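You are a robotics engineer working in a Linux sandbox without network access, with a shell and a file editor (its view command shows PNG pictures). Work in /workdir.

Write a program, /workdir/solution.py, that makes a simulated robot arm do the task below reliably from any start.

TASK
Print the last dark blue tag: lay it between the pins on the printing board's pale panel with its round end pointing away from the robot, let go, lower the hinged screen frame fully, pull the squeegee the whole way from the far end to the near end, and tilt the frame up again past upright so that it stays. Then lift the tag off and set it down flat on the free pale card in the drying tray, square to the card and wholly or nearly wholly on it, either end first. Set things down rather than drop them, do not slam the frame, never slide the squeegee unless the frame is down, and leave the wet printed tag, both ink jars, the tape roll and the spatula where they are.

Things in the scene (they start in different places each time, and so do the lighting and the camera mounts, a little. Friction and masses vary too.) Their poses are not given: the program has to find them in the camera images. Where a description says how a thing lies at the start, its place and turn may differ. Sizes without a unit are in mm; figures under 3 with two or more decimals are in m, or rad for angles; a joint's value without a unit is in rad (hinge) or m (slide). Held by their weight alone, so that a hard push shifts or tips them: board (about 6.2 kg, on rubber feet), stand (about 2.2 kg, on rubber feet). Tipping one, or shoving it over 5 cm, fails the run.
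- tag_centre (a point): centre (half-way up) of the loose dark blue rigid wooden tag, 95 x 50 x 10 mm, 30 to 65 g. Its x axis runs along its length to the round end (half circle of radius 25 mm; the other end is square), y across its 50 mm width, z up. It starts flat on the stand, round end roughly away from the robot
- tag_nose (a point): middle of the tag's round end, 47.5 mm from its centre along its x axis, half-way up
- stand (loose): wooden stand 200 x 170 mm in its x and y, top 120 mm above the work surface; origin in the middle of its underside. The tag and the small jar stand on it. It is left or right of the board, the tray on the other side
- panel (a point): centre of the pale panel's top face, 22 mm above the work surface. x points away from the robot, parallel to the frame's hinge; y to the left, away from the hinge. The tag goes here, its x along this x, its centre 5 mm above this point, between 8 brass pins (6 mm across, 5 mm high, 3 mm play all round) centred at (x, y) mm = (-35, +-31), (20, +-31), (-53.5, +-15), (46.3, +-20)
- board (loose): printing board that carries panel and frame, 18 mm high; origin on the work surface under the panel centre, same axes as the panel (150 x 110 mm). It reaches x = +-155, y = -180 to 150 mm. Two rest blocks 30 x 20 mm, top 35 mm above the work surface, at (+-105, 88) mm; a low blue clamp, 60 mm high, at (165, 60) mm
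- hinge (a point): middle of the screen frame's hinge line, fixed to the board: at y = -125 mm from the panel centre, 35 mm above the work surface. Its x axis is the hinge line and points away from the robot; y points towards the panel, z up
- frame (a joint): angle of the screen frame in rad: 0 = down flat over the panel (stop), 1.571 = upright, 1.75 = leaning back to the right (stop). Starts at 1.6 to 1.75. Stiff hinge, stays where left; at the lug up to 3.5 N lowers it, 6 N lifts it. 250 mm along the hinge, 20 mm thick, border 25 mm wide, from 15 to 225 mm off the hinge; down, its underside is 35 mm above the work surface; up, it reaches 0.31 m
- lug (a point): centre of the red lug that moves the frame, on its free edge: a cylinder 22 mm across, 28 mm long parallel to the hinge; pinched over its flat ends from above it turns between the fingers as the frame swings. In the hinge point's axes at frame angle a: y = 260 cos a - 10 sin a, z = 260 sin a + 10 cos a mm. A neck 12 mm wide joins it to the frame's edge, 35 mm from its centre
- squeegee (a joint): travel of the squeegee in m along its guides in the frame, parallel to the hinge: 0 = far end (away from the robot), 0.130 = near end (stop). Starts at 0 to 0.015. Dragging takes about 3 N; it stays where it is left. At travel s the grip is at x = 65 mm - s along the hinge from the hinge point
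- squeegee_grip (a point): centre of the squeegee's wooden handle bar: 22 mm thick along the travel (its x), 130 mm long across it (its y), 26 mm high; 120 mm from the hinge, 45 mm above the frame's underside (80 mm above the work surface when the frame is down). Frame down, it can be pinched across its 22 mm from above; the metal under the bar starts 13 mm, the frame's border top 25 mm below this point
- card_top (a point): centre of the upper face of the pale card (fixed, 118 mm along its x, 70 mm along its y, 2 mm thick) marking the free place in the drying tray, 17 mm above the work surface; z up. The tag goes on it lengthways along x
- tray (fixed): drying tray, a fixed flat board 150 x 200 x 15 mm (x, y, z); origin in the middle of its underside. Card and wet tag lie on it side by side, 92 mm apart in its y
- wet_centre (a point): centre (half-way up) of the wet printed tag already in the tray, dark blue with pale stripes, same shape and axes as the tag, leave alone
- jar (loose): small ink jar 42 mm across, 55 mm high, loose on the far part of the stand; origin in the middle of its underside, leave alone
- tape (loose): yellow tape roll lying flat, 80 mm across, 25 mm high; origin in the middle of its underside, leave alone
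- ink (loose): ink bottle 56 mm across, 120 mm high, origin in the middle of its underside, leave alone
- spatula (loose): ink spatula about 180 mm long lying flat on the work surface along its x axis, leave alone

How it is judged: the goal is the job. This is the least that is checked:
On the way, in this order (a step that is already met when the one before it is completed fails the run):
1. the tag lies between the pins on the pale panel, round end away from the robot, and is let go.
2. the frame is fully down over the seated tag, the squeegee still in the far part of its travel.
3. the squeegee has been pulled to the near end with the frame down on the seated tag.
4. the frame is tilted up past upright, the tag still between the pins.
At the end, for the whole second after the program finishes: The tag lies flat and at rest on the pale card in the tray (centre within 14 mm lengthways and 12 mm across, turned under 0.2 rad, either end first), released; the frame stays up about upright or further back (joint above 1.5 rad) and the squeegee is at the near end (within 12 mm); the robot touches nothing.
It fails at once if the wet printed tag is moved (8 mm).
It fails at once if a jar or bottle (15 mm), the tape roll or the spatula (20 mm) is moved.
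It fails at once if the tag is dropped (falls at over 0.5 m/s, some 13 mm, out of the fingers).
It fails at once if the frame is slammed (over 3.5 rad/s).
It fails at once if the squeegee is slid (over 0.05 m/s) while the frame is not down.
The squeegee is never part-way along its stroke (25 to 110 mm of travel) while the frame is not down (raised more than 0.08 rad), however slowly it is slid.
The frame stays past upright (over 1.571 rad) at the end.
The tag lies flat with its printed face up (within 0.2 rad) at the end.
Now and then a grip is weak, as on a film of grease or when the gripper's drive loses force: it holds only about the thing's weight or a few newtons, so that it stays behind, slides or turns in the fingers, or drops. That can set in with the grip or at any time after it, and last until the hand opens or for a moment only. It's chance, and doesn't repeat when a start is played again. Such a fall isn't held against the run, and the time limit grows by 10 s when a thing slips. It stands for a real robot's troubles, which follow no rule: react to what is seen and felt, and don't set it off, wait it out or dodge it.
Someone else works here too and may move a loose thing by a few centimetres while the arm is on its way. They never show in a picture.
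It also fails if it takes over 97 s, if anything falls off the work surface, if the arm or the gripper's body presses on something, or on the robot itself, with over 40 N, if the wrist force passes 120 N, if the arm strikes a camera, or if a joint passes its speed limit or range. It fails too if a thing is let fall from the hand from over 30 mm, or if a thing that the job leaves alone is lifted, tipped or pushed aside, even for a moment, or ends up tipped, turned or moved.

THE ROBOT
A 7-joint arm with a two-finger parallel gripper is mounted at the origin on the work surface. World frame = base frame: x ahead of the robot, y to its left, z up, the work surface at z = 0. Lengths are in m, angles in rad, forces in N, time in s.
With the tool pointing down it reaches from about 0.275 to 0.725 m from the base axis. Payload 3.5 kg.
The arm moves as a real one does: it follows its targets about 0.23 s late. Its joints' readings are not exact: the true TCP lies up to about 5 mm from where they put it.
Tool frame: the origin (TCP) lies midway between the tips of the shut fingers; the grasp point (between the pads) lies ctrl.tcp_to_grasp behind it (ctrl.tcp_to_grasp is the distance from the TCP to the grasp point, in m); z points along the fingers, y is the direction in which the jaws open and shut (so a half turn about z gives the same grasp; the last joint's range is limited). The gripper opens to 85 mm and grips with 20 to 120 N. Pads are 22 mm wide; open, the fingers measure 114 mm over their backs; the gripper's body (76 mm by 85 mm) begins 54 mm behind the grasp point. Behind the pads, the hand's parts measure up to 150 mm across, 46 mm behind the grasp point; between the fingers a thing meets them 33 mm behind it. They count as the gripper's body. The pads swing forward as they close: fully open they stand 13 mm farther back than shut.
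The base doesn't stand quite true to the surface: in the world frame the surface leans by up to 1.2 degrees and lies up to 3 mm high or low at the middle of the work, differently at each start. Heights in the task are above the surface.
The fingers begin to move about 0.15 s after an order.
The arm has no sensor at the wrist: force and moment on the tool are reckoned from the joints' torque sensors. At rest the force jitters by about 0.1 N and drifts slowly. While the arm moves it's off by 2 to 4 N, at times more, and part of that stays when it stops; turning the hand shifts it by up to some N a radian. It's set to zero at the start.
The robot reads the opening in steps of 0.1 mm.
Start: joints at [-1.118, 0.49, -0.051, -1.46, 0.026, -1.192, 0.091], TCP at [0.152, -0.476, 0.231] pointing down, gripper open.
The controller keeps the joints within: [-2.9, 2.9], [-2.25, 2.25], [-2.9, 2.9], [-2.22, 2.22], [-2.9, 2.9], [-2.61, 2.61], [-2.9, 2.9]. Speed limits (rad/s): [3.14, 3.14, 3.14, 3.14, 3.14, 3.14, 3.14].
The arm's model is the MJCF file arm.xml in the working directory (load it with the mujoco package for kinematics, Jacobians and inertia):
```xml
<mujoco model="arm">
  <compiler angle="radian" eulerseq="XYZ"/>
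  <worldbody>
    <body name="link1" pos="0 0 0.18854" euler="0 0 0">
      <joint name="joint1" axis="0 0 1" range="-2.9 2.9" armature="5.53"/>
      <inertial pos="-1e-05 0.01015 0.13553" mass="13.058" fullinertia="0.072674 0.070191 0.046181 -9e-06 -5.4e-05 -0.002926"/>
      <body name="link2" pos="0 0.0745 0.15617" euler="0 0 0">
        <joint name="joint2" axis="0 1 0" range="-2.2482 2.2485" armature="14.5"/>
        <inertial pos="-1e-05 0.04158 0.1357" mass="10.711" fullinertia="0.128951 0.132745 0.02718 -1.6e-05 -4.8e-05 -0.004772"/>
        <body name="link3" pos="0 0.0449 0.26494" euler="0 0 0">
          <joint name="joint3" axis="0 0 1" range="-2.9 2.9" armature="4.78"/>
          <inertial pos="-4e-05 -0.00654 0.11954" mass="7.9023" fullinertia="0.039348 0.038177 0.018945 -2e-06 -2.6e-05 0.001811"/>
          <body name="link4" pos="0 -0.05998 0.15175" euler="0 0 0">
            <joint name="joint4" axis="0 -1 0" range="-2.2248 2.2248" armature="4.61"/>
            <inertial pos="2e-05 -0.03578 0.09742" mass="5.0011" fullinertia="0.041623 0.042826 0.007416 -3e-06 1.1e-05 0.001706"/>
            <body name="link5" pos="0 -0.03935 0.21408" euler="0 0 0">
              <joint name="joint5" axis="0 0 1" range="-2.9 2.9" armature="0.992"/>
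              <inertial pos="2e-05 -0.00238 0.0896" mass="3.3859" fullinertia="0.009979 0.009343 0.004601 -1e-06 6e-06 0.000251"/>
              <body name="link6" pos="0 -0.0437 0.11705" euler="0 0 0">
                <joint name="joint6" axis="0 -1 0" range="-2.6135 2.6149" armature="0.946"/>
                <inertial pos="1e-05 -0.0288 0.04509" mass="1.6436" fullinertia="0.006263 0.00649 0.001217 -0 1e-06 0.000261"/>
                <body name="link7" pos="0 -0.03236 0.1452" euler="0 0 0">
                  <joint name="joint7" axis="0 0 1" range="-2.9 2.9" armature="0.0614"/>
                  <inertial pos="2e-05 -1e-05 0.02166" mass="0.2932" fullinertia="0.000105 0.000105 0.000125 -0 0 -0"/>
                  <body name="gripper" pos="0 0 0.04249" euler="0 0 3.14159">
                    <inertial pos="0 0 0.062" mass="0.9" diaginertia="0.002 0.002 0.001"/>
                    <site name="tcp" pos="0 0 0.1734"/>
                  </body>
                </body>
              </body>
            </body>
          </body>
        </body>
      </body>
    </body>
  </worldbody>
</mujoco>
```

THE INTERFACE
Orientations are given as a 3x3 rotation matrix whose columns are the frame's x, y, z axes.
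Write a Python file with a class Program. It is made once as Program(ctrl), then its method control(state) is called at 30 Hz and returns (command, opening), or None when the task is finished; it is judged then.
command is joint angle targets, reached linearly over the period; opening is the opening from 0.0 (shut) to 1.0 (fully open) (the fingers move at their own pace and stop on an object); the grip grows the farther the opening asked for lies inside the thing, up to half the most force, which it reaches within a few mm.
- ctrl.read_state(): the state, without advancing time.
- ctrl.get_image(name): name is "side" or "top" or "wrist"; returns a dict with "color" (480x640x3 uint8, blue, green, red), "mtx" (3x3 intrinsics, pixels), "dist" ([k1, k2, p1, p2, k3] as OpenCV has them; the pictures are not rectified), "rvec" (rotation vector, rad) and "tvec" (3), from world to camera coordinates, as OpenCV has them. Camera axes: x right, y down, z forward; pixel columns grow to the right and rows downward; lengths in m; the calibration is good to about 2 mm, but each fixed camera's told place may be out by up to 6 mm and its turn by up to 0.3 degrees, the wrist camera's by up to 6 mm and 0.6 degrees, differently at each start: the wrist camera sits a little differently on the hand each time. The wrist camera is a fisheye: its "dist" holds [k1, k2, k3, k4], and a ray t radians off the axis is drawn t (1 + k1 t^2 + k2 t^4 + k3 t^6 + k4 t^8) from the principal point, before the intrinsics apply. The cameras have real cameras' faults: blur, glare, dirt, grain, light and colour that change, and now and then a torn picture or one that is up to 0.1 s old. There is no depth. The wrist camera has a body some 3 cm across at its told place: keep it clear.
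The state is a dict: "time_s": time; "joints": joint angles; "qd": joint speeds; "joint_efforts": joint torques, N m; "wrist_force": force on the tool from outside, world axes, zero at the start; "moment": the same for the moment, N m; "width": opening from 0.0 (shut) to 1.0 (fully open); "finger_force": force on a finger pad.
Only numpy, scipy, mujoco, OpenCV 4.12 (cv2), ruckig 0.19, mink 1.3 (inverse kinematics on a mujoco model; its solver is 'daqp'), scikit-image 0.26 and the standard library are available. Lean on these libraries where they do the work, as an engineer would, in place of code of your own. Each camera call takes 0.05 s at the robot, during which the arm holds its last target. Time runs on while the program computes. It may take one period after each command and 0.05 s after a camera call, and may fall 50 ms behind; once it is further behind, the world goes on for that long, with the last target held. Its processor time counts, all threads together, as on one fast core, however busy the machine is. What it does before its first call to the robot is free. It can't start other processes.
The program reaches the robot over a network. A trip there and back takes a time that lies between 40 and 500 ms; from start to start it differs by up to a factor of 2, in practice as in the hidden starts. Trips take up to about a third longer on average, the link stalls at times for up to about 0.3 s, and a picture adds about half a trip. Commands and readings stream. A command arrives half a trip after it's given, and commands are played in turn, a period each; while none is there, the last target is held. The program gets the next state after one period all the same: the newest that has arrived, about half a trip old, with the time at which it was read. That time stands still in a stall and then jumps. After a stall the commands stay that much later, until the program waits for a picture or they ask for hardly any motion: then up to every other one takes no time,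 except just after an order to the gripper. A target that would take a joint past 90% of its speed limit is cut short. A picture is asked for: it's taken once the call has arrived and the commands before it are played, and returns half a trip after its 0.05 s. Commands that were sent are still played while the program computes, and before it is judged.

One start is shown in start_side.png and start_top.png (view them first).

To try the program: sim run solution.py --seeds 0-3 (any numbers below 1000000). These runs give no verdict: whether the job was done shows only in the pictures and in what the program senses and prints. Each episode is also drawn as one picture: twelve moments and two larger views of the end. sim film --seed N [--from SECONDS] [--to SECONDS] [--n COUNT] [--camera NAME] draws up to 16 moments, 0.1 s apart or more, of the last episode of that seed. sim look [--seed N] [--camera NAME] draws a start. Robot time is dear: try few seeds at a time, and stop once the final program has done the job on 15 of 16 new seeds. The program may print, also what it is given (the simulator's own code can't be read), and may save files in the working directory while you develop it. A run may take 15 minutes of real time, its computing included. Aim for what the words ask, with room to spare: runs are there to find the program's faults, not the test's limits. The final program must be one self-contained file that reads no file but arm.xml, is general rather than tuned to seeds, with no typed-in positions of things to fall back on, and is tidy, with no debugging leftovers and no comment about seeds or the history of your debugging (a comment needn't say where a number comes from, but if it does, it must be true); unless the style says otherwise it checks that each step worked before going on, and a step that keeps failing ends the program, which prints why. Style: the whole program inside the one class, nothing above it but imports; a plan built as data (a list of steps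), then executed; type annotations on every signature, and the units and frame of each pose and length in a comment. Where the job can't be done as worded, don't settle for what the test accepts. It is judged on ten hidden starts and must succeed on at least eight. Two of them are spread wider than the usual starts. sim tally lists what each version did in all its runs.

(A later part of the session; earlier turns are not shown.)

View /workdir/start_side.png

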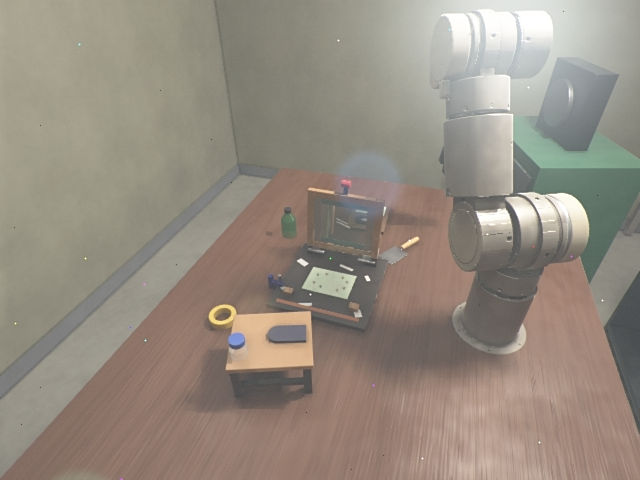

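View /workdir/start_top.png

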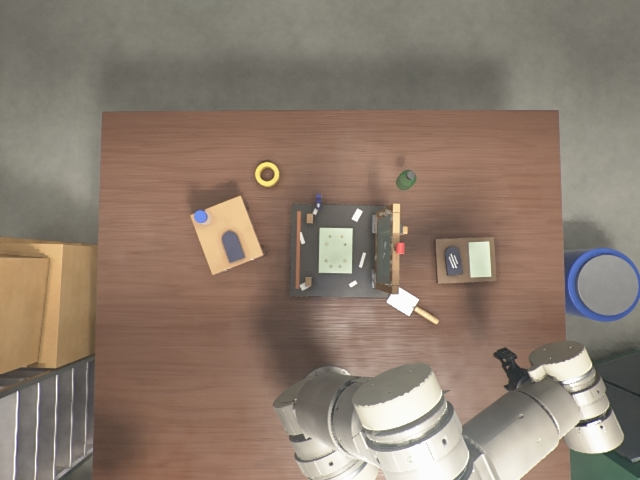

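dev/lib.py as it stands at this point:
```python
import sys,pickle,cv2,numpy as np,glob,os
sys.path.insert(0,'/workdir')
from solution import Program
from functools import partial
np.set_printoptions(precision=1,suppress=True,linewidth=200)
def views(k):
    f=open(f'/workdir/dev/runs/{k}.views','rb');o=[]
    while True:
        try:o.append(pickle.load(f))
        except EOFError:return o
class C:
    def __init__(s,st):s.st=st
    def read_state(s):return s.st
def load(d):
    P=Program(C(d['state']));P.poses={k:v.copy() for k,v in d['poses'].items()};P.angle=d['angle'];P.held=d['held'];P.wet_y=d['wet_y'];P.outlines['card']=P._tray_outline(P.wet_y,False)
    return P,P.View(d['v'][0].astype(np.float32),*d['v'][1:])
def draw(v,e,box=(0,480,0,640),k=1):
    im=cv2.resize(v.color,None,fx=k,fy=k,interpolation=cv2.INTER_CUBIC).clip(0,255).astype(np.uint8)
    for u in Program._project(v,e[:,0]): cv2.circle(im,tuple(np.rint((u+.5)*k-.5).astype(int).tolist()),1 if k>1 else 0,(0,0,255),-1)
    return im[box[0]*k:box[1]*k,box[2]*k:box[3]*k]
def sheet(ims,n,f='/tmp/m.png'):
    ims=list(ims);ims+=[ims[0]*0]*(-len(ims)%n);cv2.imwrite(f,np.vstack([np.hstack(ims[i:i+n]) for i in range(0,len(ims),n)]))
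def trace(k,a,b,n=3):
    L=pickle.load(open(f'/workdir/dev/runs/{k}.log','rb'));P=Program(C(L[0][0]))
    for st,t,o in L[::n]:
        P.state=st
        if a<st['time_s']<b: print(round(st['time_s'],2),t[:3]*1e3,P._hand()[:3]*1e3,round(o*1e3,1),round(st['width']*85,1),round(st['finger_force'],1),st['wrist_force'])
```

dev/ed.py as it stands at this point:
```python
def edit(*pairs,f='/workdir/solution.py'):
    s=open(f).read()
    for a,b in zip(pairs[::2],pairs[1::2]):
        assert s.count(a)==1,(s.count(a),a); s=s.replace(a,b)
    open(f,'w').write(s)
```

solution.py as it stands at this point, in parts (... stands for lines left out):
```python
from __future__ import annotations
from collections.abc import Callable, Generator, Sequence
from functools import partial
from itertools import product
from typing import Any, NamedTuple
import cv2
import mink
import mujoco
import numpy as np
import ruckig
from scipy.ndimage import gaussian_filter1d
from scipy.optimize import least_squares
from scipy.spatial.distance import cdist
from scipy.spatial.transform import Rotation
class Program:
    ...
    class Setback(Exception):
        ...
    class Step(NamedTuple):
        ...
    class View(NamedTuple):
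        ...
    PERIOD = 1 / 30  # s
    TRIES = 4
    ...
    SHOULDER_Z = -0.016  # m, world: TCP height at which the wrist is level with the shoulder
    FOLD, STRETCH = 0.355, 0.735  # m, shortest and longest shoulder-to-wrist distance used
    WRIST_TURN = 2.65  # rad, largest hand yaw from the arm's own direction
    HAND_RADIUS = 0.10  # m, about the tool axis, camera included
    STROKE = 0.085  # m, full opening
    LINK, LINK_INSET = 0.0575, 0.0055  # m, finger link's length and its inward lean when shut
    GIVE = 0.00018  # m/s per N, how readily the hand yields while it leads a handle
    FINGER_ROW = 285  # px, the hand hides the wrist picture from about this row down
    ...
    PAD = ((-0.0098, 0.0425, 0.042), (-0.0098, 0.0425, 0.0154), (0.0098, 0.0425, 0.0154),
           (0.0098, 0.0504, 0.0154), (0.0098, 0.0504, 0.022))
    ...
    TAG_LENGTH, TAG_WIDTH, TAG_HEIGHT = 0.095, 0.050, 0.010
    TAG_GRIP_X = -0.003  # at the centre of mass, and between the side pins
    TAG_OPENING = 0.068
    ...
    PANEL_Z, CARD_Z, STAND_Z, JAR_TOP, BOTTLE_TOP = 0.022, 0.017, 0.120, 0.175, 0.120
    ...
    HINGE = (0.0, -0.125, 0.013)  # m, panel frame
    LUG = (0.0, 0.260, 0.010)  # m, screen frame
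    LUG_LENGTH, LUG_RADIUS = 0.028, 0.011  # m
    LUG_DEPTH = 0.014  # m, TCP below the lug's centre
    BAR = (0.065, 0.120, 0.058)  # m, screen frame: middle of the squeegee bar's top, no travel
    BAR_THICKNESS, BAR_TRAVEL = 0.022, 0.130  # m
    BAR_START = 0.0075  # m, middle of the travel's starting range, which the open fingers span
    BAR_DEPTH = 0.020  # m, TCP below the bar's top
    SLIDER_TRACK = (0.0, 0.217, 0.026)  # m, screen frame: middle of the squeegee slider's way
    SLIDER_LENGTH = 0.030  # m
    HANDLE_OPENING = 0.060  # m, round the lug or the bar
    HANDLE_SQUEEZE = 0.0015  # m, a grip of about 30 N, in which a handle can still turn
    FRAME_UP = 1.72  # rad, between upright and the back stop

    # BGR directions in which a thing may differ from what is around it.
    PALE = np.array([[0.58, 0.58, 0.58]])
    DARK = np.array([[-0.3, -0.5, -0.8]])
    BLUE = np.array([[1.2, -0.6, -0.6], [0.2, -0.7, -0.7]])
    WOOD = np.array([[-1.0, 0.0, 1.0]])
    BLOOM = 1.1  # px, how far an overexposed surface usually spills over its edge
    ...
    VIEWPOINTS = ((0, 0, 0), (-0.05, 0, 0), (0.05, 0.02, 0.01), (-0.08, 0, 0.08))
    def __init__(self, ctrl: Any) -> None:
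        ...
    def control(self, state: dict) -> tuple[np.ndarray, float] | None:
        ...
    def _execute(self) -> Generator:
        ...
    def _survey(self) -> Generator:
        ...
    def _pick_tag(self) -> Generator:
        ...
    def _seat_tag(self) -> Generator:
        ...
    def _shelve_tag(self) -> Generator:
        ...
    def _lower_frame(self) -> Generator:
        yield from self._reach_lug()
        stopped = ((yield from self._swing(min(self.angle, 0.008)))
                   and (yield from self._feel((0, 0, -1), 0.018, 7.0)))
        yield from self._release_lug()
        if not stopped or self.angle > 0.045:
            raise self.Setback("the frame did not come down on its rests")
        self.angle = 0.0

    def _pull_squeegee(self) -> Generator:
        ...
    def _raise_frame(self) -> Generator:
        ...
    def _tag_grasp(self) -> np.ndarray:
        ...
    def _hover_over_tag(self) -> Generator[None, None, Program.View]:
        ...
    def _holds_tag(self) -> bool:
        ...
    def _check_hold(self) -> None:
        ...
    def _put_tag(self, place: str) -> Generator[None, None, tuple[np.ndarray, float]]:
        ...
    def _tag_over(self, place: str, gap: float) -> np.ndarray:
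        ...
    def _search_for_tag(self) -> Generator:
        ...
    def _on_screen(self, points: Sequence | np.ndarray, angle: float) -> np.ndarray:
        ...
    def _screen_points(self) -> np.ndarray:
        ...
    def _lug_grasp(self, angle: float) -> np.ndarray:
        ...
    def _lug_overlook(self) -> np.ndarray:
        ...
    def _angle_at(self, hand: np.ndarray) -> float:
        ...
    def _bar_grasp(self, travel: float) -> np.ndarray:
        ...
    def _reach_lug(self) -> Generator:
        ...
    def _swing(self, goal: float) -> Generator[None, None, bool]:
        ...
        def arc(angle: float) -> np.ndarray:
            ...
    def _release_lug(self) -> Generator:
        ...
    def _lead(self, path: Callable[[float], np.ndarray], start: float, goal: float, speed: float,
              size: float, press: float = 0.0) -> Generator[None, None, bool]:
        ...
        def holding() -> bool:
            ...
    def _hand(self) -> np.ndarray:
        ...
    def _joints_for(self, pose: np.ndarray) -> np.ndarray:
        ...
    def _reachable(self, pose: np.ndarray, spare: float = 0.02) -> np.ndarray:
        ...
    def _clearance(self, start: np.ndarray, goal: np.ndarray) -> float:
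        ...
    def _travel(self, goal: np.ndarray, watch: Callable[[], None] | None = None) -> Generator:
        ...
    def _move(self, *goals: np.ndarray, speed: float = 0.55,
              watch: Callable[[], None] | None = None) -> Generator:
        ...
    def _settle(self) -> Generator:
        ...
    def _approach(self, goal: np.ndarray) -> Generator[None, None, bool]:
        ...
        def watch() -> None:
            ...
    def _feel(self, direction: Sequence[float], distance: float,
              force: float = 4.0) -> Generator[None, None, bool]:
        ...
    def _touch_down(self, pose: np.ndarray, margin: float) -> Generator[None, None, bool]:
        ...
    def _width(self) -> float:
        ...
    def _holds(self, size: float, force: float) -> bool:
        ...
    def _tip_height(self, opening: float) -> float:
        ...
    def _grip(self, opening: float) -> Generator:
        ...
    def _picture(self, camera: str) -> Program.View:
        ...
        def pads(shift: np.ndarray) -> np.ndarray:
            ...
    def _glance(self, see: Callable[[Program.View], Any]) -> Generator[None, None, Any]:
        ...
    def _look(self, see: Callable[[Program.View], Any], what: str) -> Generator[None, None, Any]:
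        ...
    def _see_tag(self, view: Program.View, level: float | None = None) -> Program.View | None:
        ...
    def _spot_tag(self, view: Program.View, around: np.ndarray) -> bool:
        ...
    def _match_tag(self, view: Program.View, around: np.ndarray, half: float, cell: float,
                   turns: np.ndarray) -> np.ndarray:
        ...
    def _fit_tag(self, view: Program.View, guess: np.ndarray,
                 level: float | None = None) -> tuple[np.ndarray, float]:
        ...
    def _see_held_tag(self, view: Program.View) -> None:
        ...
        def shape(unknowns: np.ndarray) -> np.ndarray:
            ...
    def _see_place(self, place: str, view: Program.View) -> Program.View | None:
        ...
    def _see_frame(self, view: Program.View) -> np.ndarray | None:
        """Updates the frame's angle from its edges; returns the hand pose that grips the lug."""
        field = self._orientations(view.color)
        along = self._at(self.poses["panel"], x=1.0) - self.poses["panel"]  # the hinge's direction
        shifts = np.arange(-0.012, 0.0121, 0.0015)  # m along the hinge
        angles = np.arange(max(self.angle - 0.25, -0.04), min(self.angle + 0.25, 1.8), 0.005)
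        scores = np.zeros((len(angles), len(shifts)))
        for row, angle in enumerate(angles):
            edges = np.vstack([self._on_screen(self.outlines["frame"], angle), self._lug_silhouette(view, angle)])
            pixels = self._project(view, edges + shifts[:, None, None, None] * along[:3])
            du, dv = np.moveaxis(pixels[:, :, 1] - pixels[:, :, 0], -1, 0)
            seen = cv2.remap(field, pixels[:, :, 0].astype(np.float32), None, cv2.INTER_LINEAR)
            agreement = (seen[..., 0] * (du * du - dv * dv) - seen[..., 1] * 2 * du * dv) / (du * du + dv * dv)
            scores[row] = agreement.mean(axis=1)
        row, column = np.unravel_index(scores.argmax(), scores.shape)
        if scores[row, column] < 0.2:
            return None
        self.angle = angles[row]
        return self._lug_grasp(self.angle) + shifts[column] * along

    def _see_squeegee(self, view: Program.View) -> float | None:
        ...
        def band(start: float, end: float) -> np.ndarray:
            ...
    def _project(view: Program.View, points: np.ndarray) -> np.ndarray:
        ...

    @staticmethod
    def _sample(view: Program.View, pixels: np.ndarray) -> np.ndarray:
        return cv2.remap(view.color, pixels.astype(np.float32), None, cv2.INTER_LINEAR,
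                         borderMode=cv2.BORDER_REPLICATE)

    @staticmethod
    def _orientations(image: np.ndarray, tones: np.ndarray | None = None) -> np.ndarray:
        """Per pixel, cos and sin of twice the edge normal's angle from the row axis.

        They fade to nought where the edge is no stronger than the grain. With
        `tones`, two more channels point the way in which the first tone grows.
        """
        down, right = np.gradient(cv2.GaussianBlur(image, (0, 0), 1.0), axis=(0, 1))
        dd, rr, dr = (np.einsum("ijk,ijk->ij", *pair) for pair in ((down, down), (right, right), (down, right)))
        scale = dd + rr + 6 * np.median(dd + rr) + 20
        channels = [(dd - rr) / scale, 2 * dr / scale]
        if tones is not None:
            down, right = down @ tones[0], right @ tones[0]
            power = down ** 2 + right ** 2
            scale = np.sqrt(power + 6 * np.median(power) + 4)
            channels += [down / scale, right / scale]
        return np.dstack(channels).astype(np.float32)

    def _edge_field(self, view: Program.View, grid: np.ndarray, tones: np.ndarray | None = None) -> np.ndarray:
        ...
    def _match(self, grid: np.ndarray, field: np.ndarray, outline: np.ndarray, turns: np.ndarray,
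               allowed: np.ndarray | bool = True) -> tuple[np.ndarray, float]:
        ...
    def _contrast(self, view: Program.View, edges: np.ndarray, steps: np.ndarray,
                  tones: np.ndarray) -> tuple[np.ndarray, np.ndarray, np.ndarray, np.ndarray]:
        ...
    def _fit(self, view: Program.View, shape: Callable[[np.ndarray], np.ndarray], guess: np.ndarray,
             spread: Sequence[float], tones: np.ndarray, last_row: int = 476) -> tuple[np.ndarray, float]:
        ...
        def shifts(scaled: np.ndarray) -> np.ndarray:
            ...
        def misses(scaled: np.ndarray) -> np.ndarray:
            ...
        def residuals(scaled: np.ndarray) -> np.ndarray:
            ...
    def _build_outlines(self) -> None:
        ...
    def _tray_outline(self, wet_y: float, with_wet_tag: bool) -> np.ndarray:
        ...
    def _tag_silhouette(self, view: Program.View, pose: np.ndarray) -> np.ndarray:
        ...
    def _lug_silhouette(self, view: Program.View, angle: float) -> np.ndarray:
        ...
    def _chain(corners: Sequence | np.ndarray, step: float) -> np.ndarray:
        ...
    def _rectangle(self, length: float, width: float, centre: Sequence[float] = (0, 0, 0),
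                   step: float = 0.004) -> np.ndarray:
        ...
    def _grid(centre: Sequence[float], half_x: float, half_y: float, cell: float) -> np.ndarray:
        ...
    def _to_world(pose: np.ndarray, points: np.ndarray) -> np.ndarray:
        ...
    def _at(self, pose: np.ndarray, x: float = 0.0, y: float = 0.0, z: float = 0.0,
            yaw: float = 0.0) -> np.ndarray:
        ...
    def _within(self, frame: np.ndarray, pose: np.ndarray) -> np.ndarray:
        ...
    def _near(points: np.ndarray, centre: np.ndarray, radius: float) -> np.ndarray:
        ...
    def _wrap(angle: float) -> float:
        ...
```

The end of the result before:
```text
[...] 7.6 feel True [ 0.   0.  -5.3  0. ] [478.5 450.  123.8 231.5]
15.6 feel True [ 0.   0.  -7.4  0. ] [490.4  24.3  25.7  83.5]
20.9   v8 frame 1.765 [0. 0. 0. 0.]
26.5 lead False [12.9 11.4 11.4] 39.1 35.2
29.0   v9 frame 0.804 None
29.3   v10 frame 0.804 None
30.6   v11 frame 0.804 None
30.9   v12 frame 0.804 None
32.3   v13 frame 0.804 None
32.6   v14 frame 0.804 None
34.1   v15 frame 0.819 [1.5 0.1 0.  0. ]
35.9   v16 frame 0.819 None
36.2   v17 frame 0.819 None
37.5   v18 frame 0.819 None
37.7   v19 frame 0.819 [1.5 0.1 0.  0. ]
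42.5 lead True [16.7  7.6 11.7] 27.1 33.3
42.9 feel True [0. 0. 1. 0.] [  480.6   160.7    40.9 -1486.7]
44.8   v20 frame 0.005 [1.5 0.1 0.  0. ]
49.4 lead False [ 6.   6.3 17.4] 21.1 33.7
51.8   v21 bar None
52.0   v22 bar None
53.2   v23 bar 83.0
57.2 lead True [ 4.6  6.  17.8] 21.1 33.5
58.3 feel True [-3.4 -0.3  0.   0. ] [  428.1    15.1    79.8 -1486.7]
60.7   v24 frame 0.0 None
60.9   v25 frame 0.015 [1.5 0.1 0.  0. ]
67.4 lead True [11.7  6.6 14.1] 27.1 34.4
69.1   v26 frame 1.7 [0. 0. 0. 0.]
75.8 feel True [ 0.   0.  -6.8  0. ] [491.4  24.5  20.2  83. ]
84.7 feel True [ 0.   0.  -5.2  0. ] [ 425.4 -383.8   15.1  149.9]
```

```bash
cd /workdir; cp -n dev/old/* dev/runs/; cat > dev/t8.py <<'E'
from lib import *
import re
def field2(im):
    d,r=np.gradient(cv2.GaussianBlur(im,(0,0),1.0),axis=(0,1));dd,rr,dr=(d*d).sum(2),(r*r).sum(2),(d*r).sum(2)
    return (np.dstack([dd-rr,2*dr])/(dd+rr+np.median(dd+rr)+5)[...,None]).astype(np.float32)
def sc(P,view,field,a0):
    along=P._at(P.poses['panel'],x=1.)-P.poses['panel'];shifts=np.arange(-.012,.0121,.0015);angles=np.arange(max(a0-.25,-.04),min(a0+.25,1.8),.005);S=[]
    for a in angles:
        e=np.vstack([P._on_screen(P.outlines['frame'],a),P._lug_silhouette(view,a)]);px=P._project(view,e+shifts[:,None,None,None]*along[:3])
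        du,dv=np.moveaxis(px[:,:,1]-px[:,:,0],-1,0);s=cv2.remap(field,px[:,:,0].astype(np.float32),None,1)
        S.append(((s[...,0]*(du*du-dv*dv)-s[...,1]*2*du*dv)/(du*du+dv*dv)).mean(1).max())
    S=np.array(S);a=angles[S.argmax()];return f'{a:.3f} {S.max():.2f} {S[abs(angles-a)>.05].max():.2f}'
for f in sorted(glob.glob('dev/runs/*.txt')):
    V=views(f[9:-4]);m=re.findall(r'v(\d+) frame (\S+)',open(f).read())
    for i,a in (m if '435_' in f else m[:2]+m[-1:]):
        P,v=load(V[int(i)]);print(f[9:-4],i,a,'|',sc(P,v,P._orientations(v.color),float(a)),'|',sc(P,v,field2(v.color),float(a)))
E
python dev/t8.py
```

```text
282_480 10 1.625 | 1.625 0.37 0.19 | 1.625 0.48 0.25
282_480 11 0.015 | 0.015 0.42 0.34 | 0.020 0.51 0.40
282_480 15 1.665 | 1.665 0.37 0.20 | 1.665 0.48 0.26
285_420 8 1.75 | 1.750 0.50 0.25 | 1.750 0.58 0.28
285_420 9 0.025 | 0.025 0.55 0.36 | 0.025 0.61 0.42
285_420 11 1.664 | 1.664 0.50 0.20 | 1.664 0.58 0.23
291_516 10 1.59 | 1.590 0.51 0.30 | 1.590 0.62 0.34
291_516 11 0.01 | 0.010 0.47 0.36 | 0.010 0.56 0.42
291_516 13 1.662 | 1.662 0.52 0.27 | 1.662 0.58 0.34
303_384 8 1.61 | 1.610 0.60 0.23 | 1.610 0.68 0.31
303_384 9 0.01 | 0.010 0.50 0.42 | 0.010 0.53 0.47
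303_384 12 1.655 | 1.655 0.60 0.27 | 1.655 0.69 0.33
339_411 10 1.72 | 1.720 0.58 0.23 | 1.720 0.65 0.27
339_411 11 0.01 | 0.010 0.51 0.35 | 0.015 0.55 0.43
339_411 15 1.66 | 1.660 0.56 0.21 | 1.660 0.63 0.26
354_498 12 1.77 | 1.770 0.54 0.19 | 1.770 0.62 0.20
354_498 13 0.03 | 0.030 0.57 0.42 | 0.030 0.64 0.46
354_498 15 1.672 | 1.672 0.54 0.28 | 1.672 0.62 0.31
354_570 8 1.68 | 1.680 0.62 0.30 | 1.680 0.68 0.33
354_570 9 0.01 | 0.010 0.59 0.44 | 0.010 0.66 0.49
354_570 12 1.658 | 1.658 0.61 0.22 | 1.658 0.67 0.25
361_594 8 1.7 | 1.700 0.34 0.17 | 1.705 0.45 0.23
361_594 9 0.01 | 0.010 0.47 0.33 | 0.015 0.57 0.41
361_594 12 1.658 | 1.658 0.35 0.19 | 1.658 0.48 0.25
369_579 8 1.73 | 1.730 0.66 0.28 | 1.730 0.70 0.30
369_579 9 0.015 | 0.015 0.62 0.47 | -0.000 0.67 0.53
369_579 13 1.695 | 1.695 0.63 0.30 | 1.695 0.67 0.32
382_471 8 1.755 | 1.755 0.60 0.17 | 1.755 0.67 0.22
382_471 9 0.01 | 0.010 0.52 0.34 | 0.010 0.57 0.40
382_471 11 1.679 | 1.679 0.59 0.27 | 1.679 0.64 0.30
391_408 8 1.6 | 1.600 0.56 0.20 | 1.600 0.65 0.25
391_408 9 0.01 | 0.010 0.45 0.34 | 0.010 0.54 0.42
391_408 11 1.671 | 1.671 0.54 0.26 | 1.671 0.63 0.31
394_480 8 1.65 | 1.650 0.54 0.23 | 1.650 0.63 0.29
394_480 9 0.005 | 0.005 0.52 0.37 | -0.000 0.61 0.45
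394_480 11 1.68 | 1.680 0.52 0.25 | 1.680 0.61 0.31
400_528 12 1.67 | 1.670 0.54 0.25 | 1.670 0.61 0.28
400_528 13 0.015 | 0.015 0.54 0.34 | 0.015 0.59 0.39
400_528 15 1.68 | 1.680 0.54 0.24 | 1.680 0.61 0.28
406_387 10 1.7 | 1.700 0.52 0.21 | 1.700 0.58 0.25
406_387 11 0.015 | 0.015 0.54 0.39 | 0.015 0.59 0.44
406_387 19 1.68 | 1.680 0.47 0.31 | 1.680 0.53 0.33
430_540 8 1.68 | 1.680 0.56 0.29 | 1.680 0.62 0.29
430_540 9 0.01 | 0.010 0.51 0.38 | 0.010 0.57 0.44
430_540 11 1.663 | 1.663 0.56 0.25 | 1.663 0.61 0.28
435_531 8 1.765 | 1.765 0.26 0.06 | 1.765 0.41 0.08
435_531 9 0.804 | 0.824 0.12 0.08 | 0.824 0.21 0.13
435_531 10 0.804 | 0.824 0.12 0.08 | 0.824 0.21 0.13
435_531 11 0.804 | 0.819 0.13 0.08 | 0.819 0.22 0.12
435_531 12 0.804 | 0.819 0.13 0.08 | 0.819 0.23 0.12
435_531 13 0.804 | 0.824 0.07 0.06 | 0.824 0.15 0.10
435_531 14 0.804 | 0.824 0.07 0.06 | 0.824 0.15 0.09
435_531 15 0.819 | 0.819 0.25 0.15 | 0.824 0.37 0.21
435_531 16 0.819 | 0.824 0.11 0.07 | 0.824 0.20 0.13
435_531 17 0.819 | 0.824 0.11 0.07 | 0.824 0.19 0.12
435_531 18 0.819 | 0.819 0.16 0.09 | 0.824 0.25 0.14
435_531 19 0.819 | 0.819 0.23 0.15 | 0.819 0.33 0.21
435_531 20 0.005 | 0.005 0.23 0.18 | 0.005 0.33 0.24
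435_531 24 0.0 | 0.015 0.20 0.16 | 0.010 0.28 0.22
435_531 25 0.015 | 0.015 0.32 0.22 | 0.015 0.44 0.26
435_531 26 1.7 | 1.700 0.21 0.15 | 1.700 0.33 0.25
439_477 8 1.65 | 1.650 0.55 0.22 | 1.650 0.61 0.25
439_477 9 -0.015 | -0.015 0.50 0.37 | -0.015 0.57 0.43
439_477 11 1.687 | 1.687 0.53 0.24 | 1.687 0.59 0.26
479_477 8 1.635 | 1.635 0.66 0.22 | 1.635 0.72 0.29
479_477 9 0.015 | 0.015 0.58 0.44 | 0.025 0.62 0.47
479_477 12 1.652 | 1.652 0.66 0.27 | 1.652 0.72 0.31
496_447 8 1.665 | 1.665 0.59 0.25 | 1.665 0.68 0.32
496_447 9 0.015 | 0.015 0.59 0.33 | 0.015 0.66 0.38
496_447 11 1.685 | 1.685 0.55 0.27 | 1.685 0.63 0.34
```

```bash
cd /workdir/dev; python - <<'E'
from ed import edit
edit('field = self._orientations(view.color)','field = self._orientations(view.color, floor=1.2)',
'scores[row, column] < 0.2:','scores[row, column] < 0.17:',
'def _orientations(image: np.ndarray, tones: np.ndarray | None = None)','def _orientations(image: np.ndarray, tones: np.ndarray | None = None, floor: float = 6.0)',
'''They fade to nought where the edge is no stronger than the grain. With
        `tones`, two''','''They fade where the edge's power falls below `floor` times the grain's. With
        `tones`, two''',
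'6 * np.median(dd + rr) + 20','floor * (np.median(dd + rr) + 3.3)','6 * np.median(power) + 4','floor * (np.median(power) + 0.7)',
'self.angle = angles[row]\n','self.angle = angles[row] if angles[row] > self.FRAME_DOWN else 0.0\n',
'''self.angle > 0.045:
            raise self.Setback("the frame did not come down on its rests")
        self.angle = 0.0
''','''self.angle > 0:
            raise self.Setback("the frame did not come down on its rests")
''',
'    FRAME_UP =','    FRAME_DOWN = 0.045  # rad, a frame seen lower than this cannot be told from one that is down\n    FRAME_UP =')
E
cd ..; sed -n 18,480p solution.py; awk 'length>118' solution.py
```

```text

class Program:
    """Screen-prints a tag and lays it in the drying tray.

    Units are m, rad, s and N. A pose is (x, y, z, yaw) in the world frame unless
    its comment names another. The hand's pose is that of the TCP, pointing down;
    the "hand frame" has x towards the wrist camera, y along the jaws and z up.
    The tag's pose is that of the middle of its underside. An outline is an
    N x 2 x 3 array of short edge pieces that run anticlockwise round a thing.
    Whatever takes time is a generator that yields once per control period.
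    """

    class Setback(Exception):
        """A step did not work; the message says why."""

    class Step(NamedTuple):
        name: str
        action: Callable[[], Generator]
        back: int = 0  # how many steps to go back when it fails

    class View(NamedTuple):
        color: np.ndarray  # BGR, float32
        mtx: np.ndarray  # intrinsics, px
        dist: np.ndarray
        axes: np.ndarray  # camera axes as columns, world frame
        eye: np.ndarray  # camera centre, m, world frame

    PERIOD = 1 / 30  # s
    TRIES = 4

    # Arm and hand.
    SHOULDER_Z = -0.016  # m, world: TCP height at which the wrist is level with the shoulder
    FOLD, STRETCH = 0.355, 0.735  # m, shortest and longest shoulder-to-wrist distance used
    WRIST_TURN = 2.65  # rad, largest hand yaw from the arm's own direction
    HAND_RADIUS = 0.10  # m, about the tool axis, camera included
    STROKE = 0.085  # m, full opening
    LINK, LINK_INSET = 0.0575, 0.0055  # m, finger link's length and its inward lean when shut
    GIVE = 0.00018  # m/s per N, how readily the hand yields while it leads a handle
    FINGER_ROW = 285  # px, the hand hides the wrist picture from about this row down
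    # m, hand frame: silhouette of the open left pad, as measured in wrist pictures
    PAD = ((-0.0098, 0.0425, 0.042), (-0.0098, 0.0425, 0.0154), (0.0098, 0.0425, 0.0154),
           (0.0098, 0.0504, 0.0154), (0.0098, 0.0504, 0.022))

    # Tag: m, tag frame.
    TAG_LENGTH, TAG_WIDTH, TAG_HEIGHT = 0.095, 0.050, 0.010
    TAG_GRIP_X = -0.003  # at the centre of mass, and between the side pins
    TAG_OPENING = 0.068

    # Heights above the work surface, m.
    PANEL_Z, CARD_Z, STAND_Z, JAR_TOP, BOTTLE_TOP = 0.022, 0.017, 0.120, 0.175, 0.120

    # Press. The "screen frame" is the hinge's, turned about x by the frame's angle.
    HINGE = (0.0, -0.125, 0.013)  # m, panel frame
    LUG = (0.0, 0.260, 0.010)  # m, screen frame
    LUG_LENGTH, LUG_RADIUS = 0.028, 0.011  # m
    LUG_DEPTH = 0.014  # m, TCP below the lug's centre
    BAR = (0.065, 0.120, 0.058)  # m, screen frame: middle of the squeegee bar's top, no travel
    BAR_THICKNESS, BAR_TRAVEL = 0.022, 0.130  # m
    BAR_START = 0.0075  # m, middle of the travel's starting range, which the open fingers span
    BAR_DEPTH = 0.020  # m, TCP below the bar's top
    SLIDER_TRACK = (0.0, 0.217, 0.026)  # m, screen frame: middle of the squeegee slider's way
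    SLIDER_LENGTH = 0.030  # m
    HANDLE_OPENING = 0.060  # m, round the lug or the bar
    HANDLE_SQUEEZE = 0.0015  # m, a grip of about 30 N, in which a handle can still turn
    FRAME_DOWN = 0.045  # rad, a frame seen lower than this cannot be told from one that is down
    FRAME_UP = 1.72  # rad, between upright and the back stop

    # BGR directions in which a thing may differ from what is around it.
    PALE = np.array([[0.58, 0.58, 0.58]])
    DARK = np.array([[-0.3, -0.5, -0.8]])
    BLUE = np.array([[1.2, -0.6, -0.6], [0.2, -0.7, -0.7]])
    WOOD = np.array([[-1.0, 0.0, 1.0]])
    BLOOM = 1.1  # px, how far an overexposed surface usually spills over its edge

    # m, hand frame: where to look from, in turn, while glare hides a thing.
    VIEWPOINTS = ((0, 0, 0), (-0.05, 0, 0), (0.05, 0.02, 0.01), (-0.08, 0, 0.08))

    def __init__(self, ctrl: Any) -> None:
        cv2.setNumThreads(1)
        self.ctrl = ctrl
        self.model = mujoco.MjModel.from_xml_path("arm.xml")
        self.data = mujoco.MjData(self.model)
        self.arm = mink.Configuration(self.model)
        self.tcp_task = mink.FrameTask("tcp", "site", position_cost=1.0, orientation_cost=0.5)
        self.elbow_task = mink.PostureTask(self.model, cost=np.array([0, 0, 0.02, 0, 0, 0, 0]))
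        self.elbow_task.set_target(np.zeros(7))
        self.limits = [mink.ConfigurationLimit(self.model)]
        self._build_outlines()

        self.state = ctrl.read_state()
        self.fresh = True  # whether the state is newer than the one before
        self.arm.update(self.state["joints"])
        self.target = self._hand()  # commanded hand pose
        self.opening = self.STROKE  # m, commanded
        self.last_hold = self.target  # hand pose at which a handle was last felt in the pads
        self.mount_fits: list[tuple[np.ndarray, float]] = []
        self.mount = np.zeros(3)  # m, hand frame: the wrist camera's true minus told place

        # Poses, set by the survey and refined with the wrist camera.
        self.poses: dict[str, np.ndarray] = {}
        self.wet_y = 0.0  # m, card frame: where the wet tag lies
        self.angle = self.FRAME_UP  # rad, the frame's angle as last known
        self.travel = self.BAR_START  # m, the squeegee's travel as last known
        self.lean = np.zeros(4)  # m, world: how far the board's lean shifts the upright lug
        self.held = np.zeros(5)  # the held tag's (x, y, z, yaw, pitch), m and rad, hand frame
        self.tag_lost = False

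        self.plan = [
            self.Step("survey the bench", self._survey),
            self.Step("pick up the blank tag", self._pick_tag),
            self.Step("seat the tag between the pins", self._seat_tag, back=1),
            self.Step("lower the frame", self._lower_frame),
            self.Step("pull the squeegee", self._pull_squeegee),
            self.Step("raise the frame", self._raise_frame),
            self.Step("pick up the printed tag", self._pick_tag),
            self.Step("lay the tag on the card", self._shelve_tag, back=1),
        ]
        self.run = self._execute()

    def control(self, state: dict) -> tuple[np.ndarray, float] | None:
        self.fresh = state["time_s"] > self.state["time_s"]
        self.state = state
        try:
            next(self.run)
        except StopIteration:
            return None
        return self._joints_for(self.target), self.opening / self.STROKE

    def _execute(self) -> Generator:
        failures = [0] * len(self.plan)
        index = 0
        while index < len(self.plan):
            step = self.plan[index]
            try:
                yield from step.action()
                index += 1
            except self.Setback as why:
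                failures[index] += 1
                if failures[index] == self.TRIES:
                    print(f"Stopping: could not {step.name} in {self.TRIES} tries: {why}.")
                    return
                print(f"{self.state['time_s']:.1f} s: could not {step.name}: {why}. Trying again.")
                index -= step.back
        print("The tag is printed and lies on the card.")

    # ------------------------------------------------------------------ steps

    def _survey(self) -> Generator:
        """Finds panel, card, stand and tag in the top picture, to about a centimetre."""
        yield
        self._picture("wrist")
        view = self._picture("top")
        turns = np.arange(-0.4, 0.41, 0.05)  # rad
        grid = self._grid((0.5, 0.0, self.PANEL_Z), 0.32, 0.70, 0.003)  # all the arm can reach
        field = self._edge_field(view, grid)
        panel, panel_score = self._match(grid, field, self.outlines["board"], turns)

        beside = abs(grid[..., 1] - panel[1]) > 0.2
        trays = {y: self._match(grid, field, self._tray_outline(y, True), turns, beside)
                 for y in (-0.092, 0.092)}  # keyed by the wet tag's y, m, card frame
        card_score, self.wet_y = max((score, y) for y, (_, score) in trays.items())
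        card = np.r_[trays[self.wet_y][0][:2], self.CARD_Z, trays[self.wet_y][0][3]]
        self.outlines["card"] = self._tray_outline(self.wet_y, False)

        across = panel[1] + 0.43 * np.sign(panel[1] - card[1])  # m, world y: the other side
        grid = self._grid((0.5, across, self.STAND_Z), 0.32, 0.30, 0.003)
        stand, stand_score = self._match(grid, self._edge_field(view, grid),
                                         self.outlines["stand"], np.arange(-1.0, 1.01, 0.05))
        grid = self._grid(stand[:3] + (0, 0, self.TAG_HEIGHT), 0.13, 0.13, 0.002)
        tag, tag_score = self._match(grid, self._edge_field(view, grid), self.outlines["tag"],
                                     np.arange(-1.6, 1.61, 0.07), self._near(grid, stand, 0.085))
        tag[2] = self.STAND_Z
        if min(panel_score, card_score, stand_score, tag_score) < 0.33:
            raise self.Setback("the top picture does not show board, tray, stand and tag")
        self.poses = {"panel": panel, "card": card, "stand": stand, "tag": tag}

    def _pick_tag(self) -> Generator:
        """Pinches the tag across its width, fingertips just clear of what it lies on."""
        if self.opening < self.TAG_WIDTH and self._holds_tag():
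            return
        view = yield from self._hover_over_tag()
        above = self.target
        self.opening = self.TAG_OPENING
        tips = self._tip_height(self.TAG_OPENING)
        if not (yield from self._touch_down(self._at(self._tag_grasp(), z=-tips), 0.006)):
            yield from self._move(above)
            raise self.Setback("the fingertips did not find the surface beside the tag")

        # The felt height fixes where the tag lies along the line of sight.
        sight = self.poses["tag"][:3] - view.eye
        self.poses["tag"][:3] += sight * (self.target[2] + tips - self.poses["tag"][2]) / sight[2]
        grasp = self._at(self._tag_grasp(), z=0.001 - self._tip_height(self.TAG_WIDTH))
        self.held = np.array([-self.TAG_GRIP_X, 0, self.poses["tag"][2] - grasp[2], 0, 0])
        yield from self._move(grasp)
        yield from self._settle()
        yield from self._grip(self.TAG_WIDTH - 0.008)
        yield from self._move(self._at(grasp, z=0.008), speed=0.06)
        yield from self._settle()
        if not self._holds(self.TAG_WIDTH, 20.0):
            yield from self._move(grasp if self._holds_tag() else self.target)
            yield from self._settle()
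            yield from self._grip(self.TAG_OPENING)
            yield from self._move(above)
            raise self.Setback("the fingers have no firm hold of the tag")

    def _seat_tag(self) -> Generator:
        offset, proud = yield from self._put_tag("panel")
        worst = max(abs(offset[0]), abs(offset[1]) + 0.035 * abs(offset[3]))  # m, at the pins
        if worst > (0.0022 if proud > 0.0025 else 0.0045):
            raise self.Setback("the tag rests on the pins")

    def _shelve_tag(self) -> Generator:
        offset, _ = yield from self._put_tag("card")
        if max(abs(offset[:2])) > 0.008 or abs(offset[3]) > 0.1:
            raise self.Setback("the tag is not square on the card")

    def _lower_frame(self) -> Generator:
        yield from self._reach_lug()
        stopped = ((yield from self._swing(min(self.angle, 0.008)))
                   and (yield from self._feel((0, 0, -1), 0.018, 7.0)))
        yield from self._release_lug()
        if not stopped or self.angle > 0:
            raise self.Setback("the frame did not come down on its rests")

    def _pull_squeegee(self) -> Generator:
        start = np.clip(self.travel, 0.003, self.BAR_TRAVEL - 0.005)  # clear of both stops
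        grasp = self._bar_grasp(start)
        self.opening = self.HANDLE_OPENING
        yield from self._move(self._at(grasp, z=0.035))
        nearwards = (self._bar_grasp(1.0) - self._bar_grasp(0.0))[:3]
        felt_end = ((yield from self._approach(grasp))
                    and (yield from self._lead(self._bar_grasp, start, self.BAR_TRAVEL - 0.003, 0.06,
                                               self.BAR_THICKNESS, press=3.0))
                    and (yield from self._feel(nearwards, 0.014, 6.0))
                    and abs(self._width() - self.BAR_THICKNESS) < 0.001
                    and abs((self.target - self._bar_grasp(self.BAR_TRAVEL))[:3] @ nearwards) < 0.005)
        yield from self._grip(self.HANDLE_OPENING)
        overlook = self._lug_overlook()
        yield from self._move(np.r_[self.target[:2], overlook[2:]], overlook)
        self.travel = self.BAR_TRAVEL if felt_end else (yield from self._look(self._see_squeegee, "the squeegee"))
        if self.travel < self.BAR_TRAVEL - 0.005:
            raise self.Setback("the squeegee stopped short of the near end")

    def _raise_frame(self) -> Generator:
        yield from self._reach_lug()
        yield from self._swing(self.FRAME_UP)
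        yield from self._release_lug()
        if self.angle < 1.62:
            raise self.Setback("the frame is not past upright")

    # ------------------------------------------------------- handling the tag

    def _tag_grasp(self) -> np.ndarray:
        """Hand pose over the tag's grip point, level with its underside, camera at the nose."""
        grasp = self._at(self.poses["tag"], x=self.TAG_GRIP_X)
        bearing = np.arctan2(grasp[1], grasp[0])
        grasp[3] = bearing + np.clip(self._wrap(grasp[3] - bearing), -self.WRIST_TURN, self.WRIST_TURN)
        return grasp

    def _hover_over_tag(self) -> Generator[None, None, Program.View]:
        """Brings the open hand just above the tag; returns the view that last showed the tag."""
        self.opening = self.STROKE
        if self.tag_lost:
            yield from self._search_for_tag()
        self.tag_lost = True
        if self._near(self._screen_points(), self.poses["tag"], 0.065).any():
            raise self.Setback("the tag lies too close to the frame for the hand to fit")
        yield from self._travel(self._at(self._tag_grasp(), x=-0.055, z=0.075))
        view = yield from self._look(self._see_tag, "the tag")
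        self.tag_lost = False
        for _ in range(self.TRIES):
            yield from self._move(self._at(self._tag_grasp(), z=0.022))
            view = (yield from self._glance(self._see_tag)) or view
            if self._near(self.target, self._tag_grasp(), 0.006):
                return view
        raise self.Setback("the tag does not stay in one place")

    def _holds_tag(self) -> bool:
        return self._holds(self.TAG_WIDTH, 0.0)

    def _check_hold(self) -> None:
        if not self._holds_tag():
            self.poses["tag"], self.tag_lost = self._hand(), True
            raise self.Setback("the tag slipped out of the fingers")

    def _put_tag(self, place: str) -> Generator[None, None, tuple[np.ndarray, float]]:
        """Sets the held tag down in the middle of the panel or the card, and lets go.

        Returns the tag's pose in the frame of that place, and how much higher than
        expected (m) it touched down.
        """
        see_place = partial(self._see_place, place)
        yield from self._travel(self._at(self.poses[place], x=-0.10, z=0.085), self._check_hold)
        yield from self._look(see_place, f"the {place}")
        for _ in range(self.TRIES):
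            yield from self._move(self._tag_over(place, 0.045), self._tag_over(place, 0.016), watch=self._check_hold)
            view = yield from self._glance(see_place)
            self._see_held_tag(view or self._picture("wrist"))
            if self._near(self.target, self._tag_over(place, 0.0), 0.005):
                break
        self._check_hold()
        if not (yield from self._touch_down(self._tag_over(place, 0.0), 0.0065)) and self._holds_tag():
            raise self.Setback(f"the tag did not touch the {place}")
        proud = self.target[2] - self._tag_over(place, 0.0)[2]
        felt_right = self._holds_tag() and abs(proud) < 0.0035 and self.held[4] == 0
        level = self.poses[place][2] + proud * felt_right  # m, world
        yield from self._grip(self.TAG_OPENING)

        self.poses["tag"] = self.poses[place].copy()
        yield from self._move(self._at(self.target, z=0.06), self._at(self.poses[place], x=-0.06, z=0.085))
        yield from self._glance(see_place)
        seen = yield from self._glance(partial(self._see_tag, level=self.poses[place][2]))
        if not seen and not felt_right:
            yield from self._look(self._see_tag, "the tag")
        self.poses[place][2] = self.poses["tag"][2] = level
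        return self._within(self.poses[place], self.poses["tag"]), proud

    def _tag_over(self, place: str, gap: float) -> np.ndarray:
        """Hand pose that holds the tag's lowest point `gap` (m) above the middle of a place."""
        x, y, z, _, pitch = self.held
        return self._at(self.poses[place], -x, -y, gap - z + abs(np.sin(pitch)) * self.TAG_LENGTH / 2)

    def _search_for_tag(self) -> Generator:
        """Looks for a fallen tag from above: where it was last, then over the rest of the bench."""
        for spot in [self.poses[name] for name in ("tag", "panel", "stand", "card")]:
            overlook = self._at(np.r_[spot[:2], 0.0, self.poses["panel"][3]], x=-0.06)
            overlook[2] = max(self._clearance(overlook, overlook), 0.22)
            yield from self._travel(self._reachable(overlook))
            yield from self._settle()
            if self._spot_tag(self._picture("wrist"), spot):
                return
        raise self.Setback("the tag is nowhere to be seen")

    # ----------------------------------------------------- handling the frame

    def _on_screen(self, points: Sequence | np.ndarray, angle: float) -> np.ndarray:
        """Takes points (m) from the screen frame at `angle` (rad) to the world frame."""
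        tilt = Rotation.from_rotvec((angle, 0, 0)).as_matrix()
        return self._to_world(self.poses["panel"], np.asarray(points) @ tilt.T + self.HINGE)

    def _screen_points(self) -> np.ndarray:
        """World points (m) all over the frame, out to the lug's radius."""
        points = product(np.linspace(-0.125, 0.125, 9), np.linspace(0.0, 0.275, 6), (0.0, 0.02))
        return self._on_screen(list(points), self.angle)

    def _lug_grasp(self, angle: float) -> np.ndarray:
        """Hand pose on the lug at frame `angle` (rad), camera on the hinge's side."""
        lug = np.r_[self._on_screen(self.LUG, angle), self.poses["panel"][3]]
        return self._at(lug, z=-self.LUG_DEPTH, yaw=-np.pi / 2)

    def _lug_overlook(self) -> np.ndarray:
        """Hand pose above the lug, higher when the frame is down so that all of it shows."""
        return self._at(self._lug_grasp(self.angle), z=0.05 + 0.055 * max(np.cos(self.angle), 0))

    def _angle_at(self, hand: np.ndarray) -> float:
        """The frame's angle (rad) if the lug is between the pads at a hand pose."""
        _, y, z = self._within(self.poses["panel"], hand)[:3] - self.HINGE
        return np.arctan2(z + self.LUG_DEPTH, y) - np.arctan2(self.LUG[2], self.LUG[1])

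    def _bar_grasp(self, travel: float) -> np.ndarray:
        """Hand pose on the squeegee's bar at `travel` (m), the frame being down."""
        top = np.r_[self._on_screen(self.BAR, 0.0), self.poses["panel"][3]]
        return self._at(top, x=-travel, z=-self.BAR_DEPTH, yaw=-np.pi / 2)

    def _reach_lug(self) -> Generator:
        """Brings the open fingers down on either side of the lug."""
        self.opening = self.HANDLE_OPENING
        if not np.allclose(self.target, self._lug_overlook(), atol=0.06):
            yield from self._travel(self._lug_overlook())
        grasp = yield from self._look(self._see_frame, "the frame")
        if self.angle > 1.0:
            self.lean = (grasp - self._lug_grasp(self.angle)) / np.sin(self.angle)
        yield from self._move(self._at(grasp, z=0.035))
        if not (yield from self._approach(grasp)):
            yield from self._move(self._lug_overlook())
            raise self.Setback("the fingers met something on their way to the lug")

    def _swing(self, goal: float) -> Generator[None, None, bool]:
        """Leads the lug along its arc to frame angle `goal` (rad); False if it slips or jams."""
        def arc(angle: float) -> np.ndarray:
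            return self._lug_grasp(angle) + self.lean * np.sin(angle)

        arrived = yield from self._lead(arc, self.angle, goal, 0.55, self.LUG_LENGTH)
        self.angle = self._angle_at(self.last_hold)
        if not arrived:
            # The way the hand came is the one way out that is known to be clear of the lug.
            yield from self._grip(self.HANDLE_OPENING)
            yield from self._move(self.last_hold, speed=0.15)
        return arrived

    def _release_lug(self) -> Generator:
        yield from self._grip(self.HANDLE_OPENING)
        overlook = self._lug_overlook()
        yield from self._move(np.r_[self.target[:2], overlook[2:]], overlook)
        yield from self._look(self._see_frame, "the frame")

    def _lead(self, path: Callable[[float], np.ndarray], start: float, goal: float, speed: float,
              size: float, press: float = 0.0) -> Generator[None, None, bool]:
        """Pinches a handle and leads its joint from `start` to `goal` at `speed` (joint's units).

        `path` gives the hand pose for a joint value. The handle is `size` (m) across.
        The hand gives way to forces across the path, all but `press` (N) downwards.
        False if the handle slips out or jams.
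        """
        def holding() -> bool:
            if self._holds(size, 1.0):
                self.last_hold = self._hand()
            return self._holds(size, 8.0)

        self.last_hold = self._hand()
        wanted = self.state["wrist_force"] + (0, 0, press)
        offset = self.target - path(start)
        yield from self._grip(size - self.HANDLE_SQUEEZE)
        planner = ruckig.Ruckig(1, self.PERIOD)
        setup, sample = ruckig.InputParameter(1), ruckig.OutputParameter(1)
        setup.current_position, setup.target_position = [start], [goal]
        setup.max_velocity, setup.max_acceleration, setup.max_jerk = [speed], [4 * speed], [30 * speed]
        sound = moving = True
        while moving:
            force = self.state["wrist_force"] - wanted
            if not holding() or np.linalg.norm(force) > 35.0:
                sound, setup.control_interface = False, ruckig.ControlInterface.Velocity
            moving = planner.update(setup, sample) == ruckig.Result.Working
            sample.pass_to_input(setup)
            value = sample.new_position[0]
            along = (path(value + 0.001) - path(value))[:3]
            across = force - along * (force @ along) / (along @ along)
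            offset[:3] += self.GIVE * self.PERIOD * self.fresh * across
            self.target = path(value) + offset
            yield
        for _ in self._settle():
            sound &= holding()
            yield
        return sound

    # ----------------------------------------------------------------- motion

    def _hand(self) -> np.ndarray:
        """The hand's pose according to the joint readings."""
        self.data.qpos[:] = self.state["joints"]
        mujoco.mj_kinematics(self.model, self.data)
        tcp = self.data.site("tcp")
        return np.r_[tcp.xpos, np.arctan2(tcp.xmat[3], tcp.xmat[0])]

    def _joints_for(self, pose: np.ndarray) -> np.ndarray:
        down = mink.SO3.from_z_radians(pose[3]) @ mink.SO3.from_x_radians(np.pi)
        self.tcp_task.set_target(mink.SE3.from_rotation_and_translation(down, pose[:3]))
        for _ in range(3):
            step = mink.solve_ik(self.arm, [self.tcp_task, self.elbow_task], 1.0, "daqp",
                                 damping=1e-4, limits=self.limits)
            self.arm.integrate_inplace(step, 1.0)
        return self.arm.q

    def _reachable(self, pose: np.ndarray, spare: float = 0.02) -> np.ndarray:
        """The nearest hand pose on the same bearing that leaves `spare` (m) of the arm's stretch."""
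        spans = np.array([self.FOLD, self.STRETCH - spare])
        radii = np.sqrt((spans ** 2 - (pose[2] - self.SHOULDER_Z) ** 2).clip(0))
        radius = np.hypot(*pose[:2])
        return np.r_[pose[:2] * np.clip(radius, *radii) / radius, pose[2:]]

    def _clearance(self, start: np.ndarray, goal: np.ndarray) -> float:
        """TCP height (m, world) at which the hand clears everything between two poses."""
        stand = self._to_world(self.poses["stand"], self.outlines["stand"][:, 0])
```

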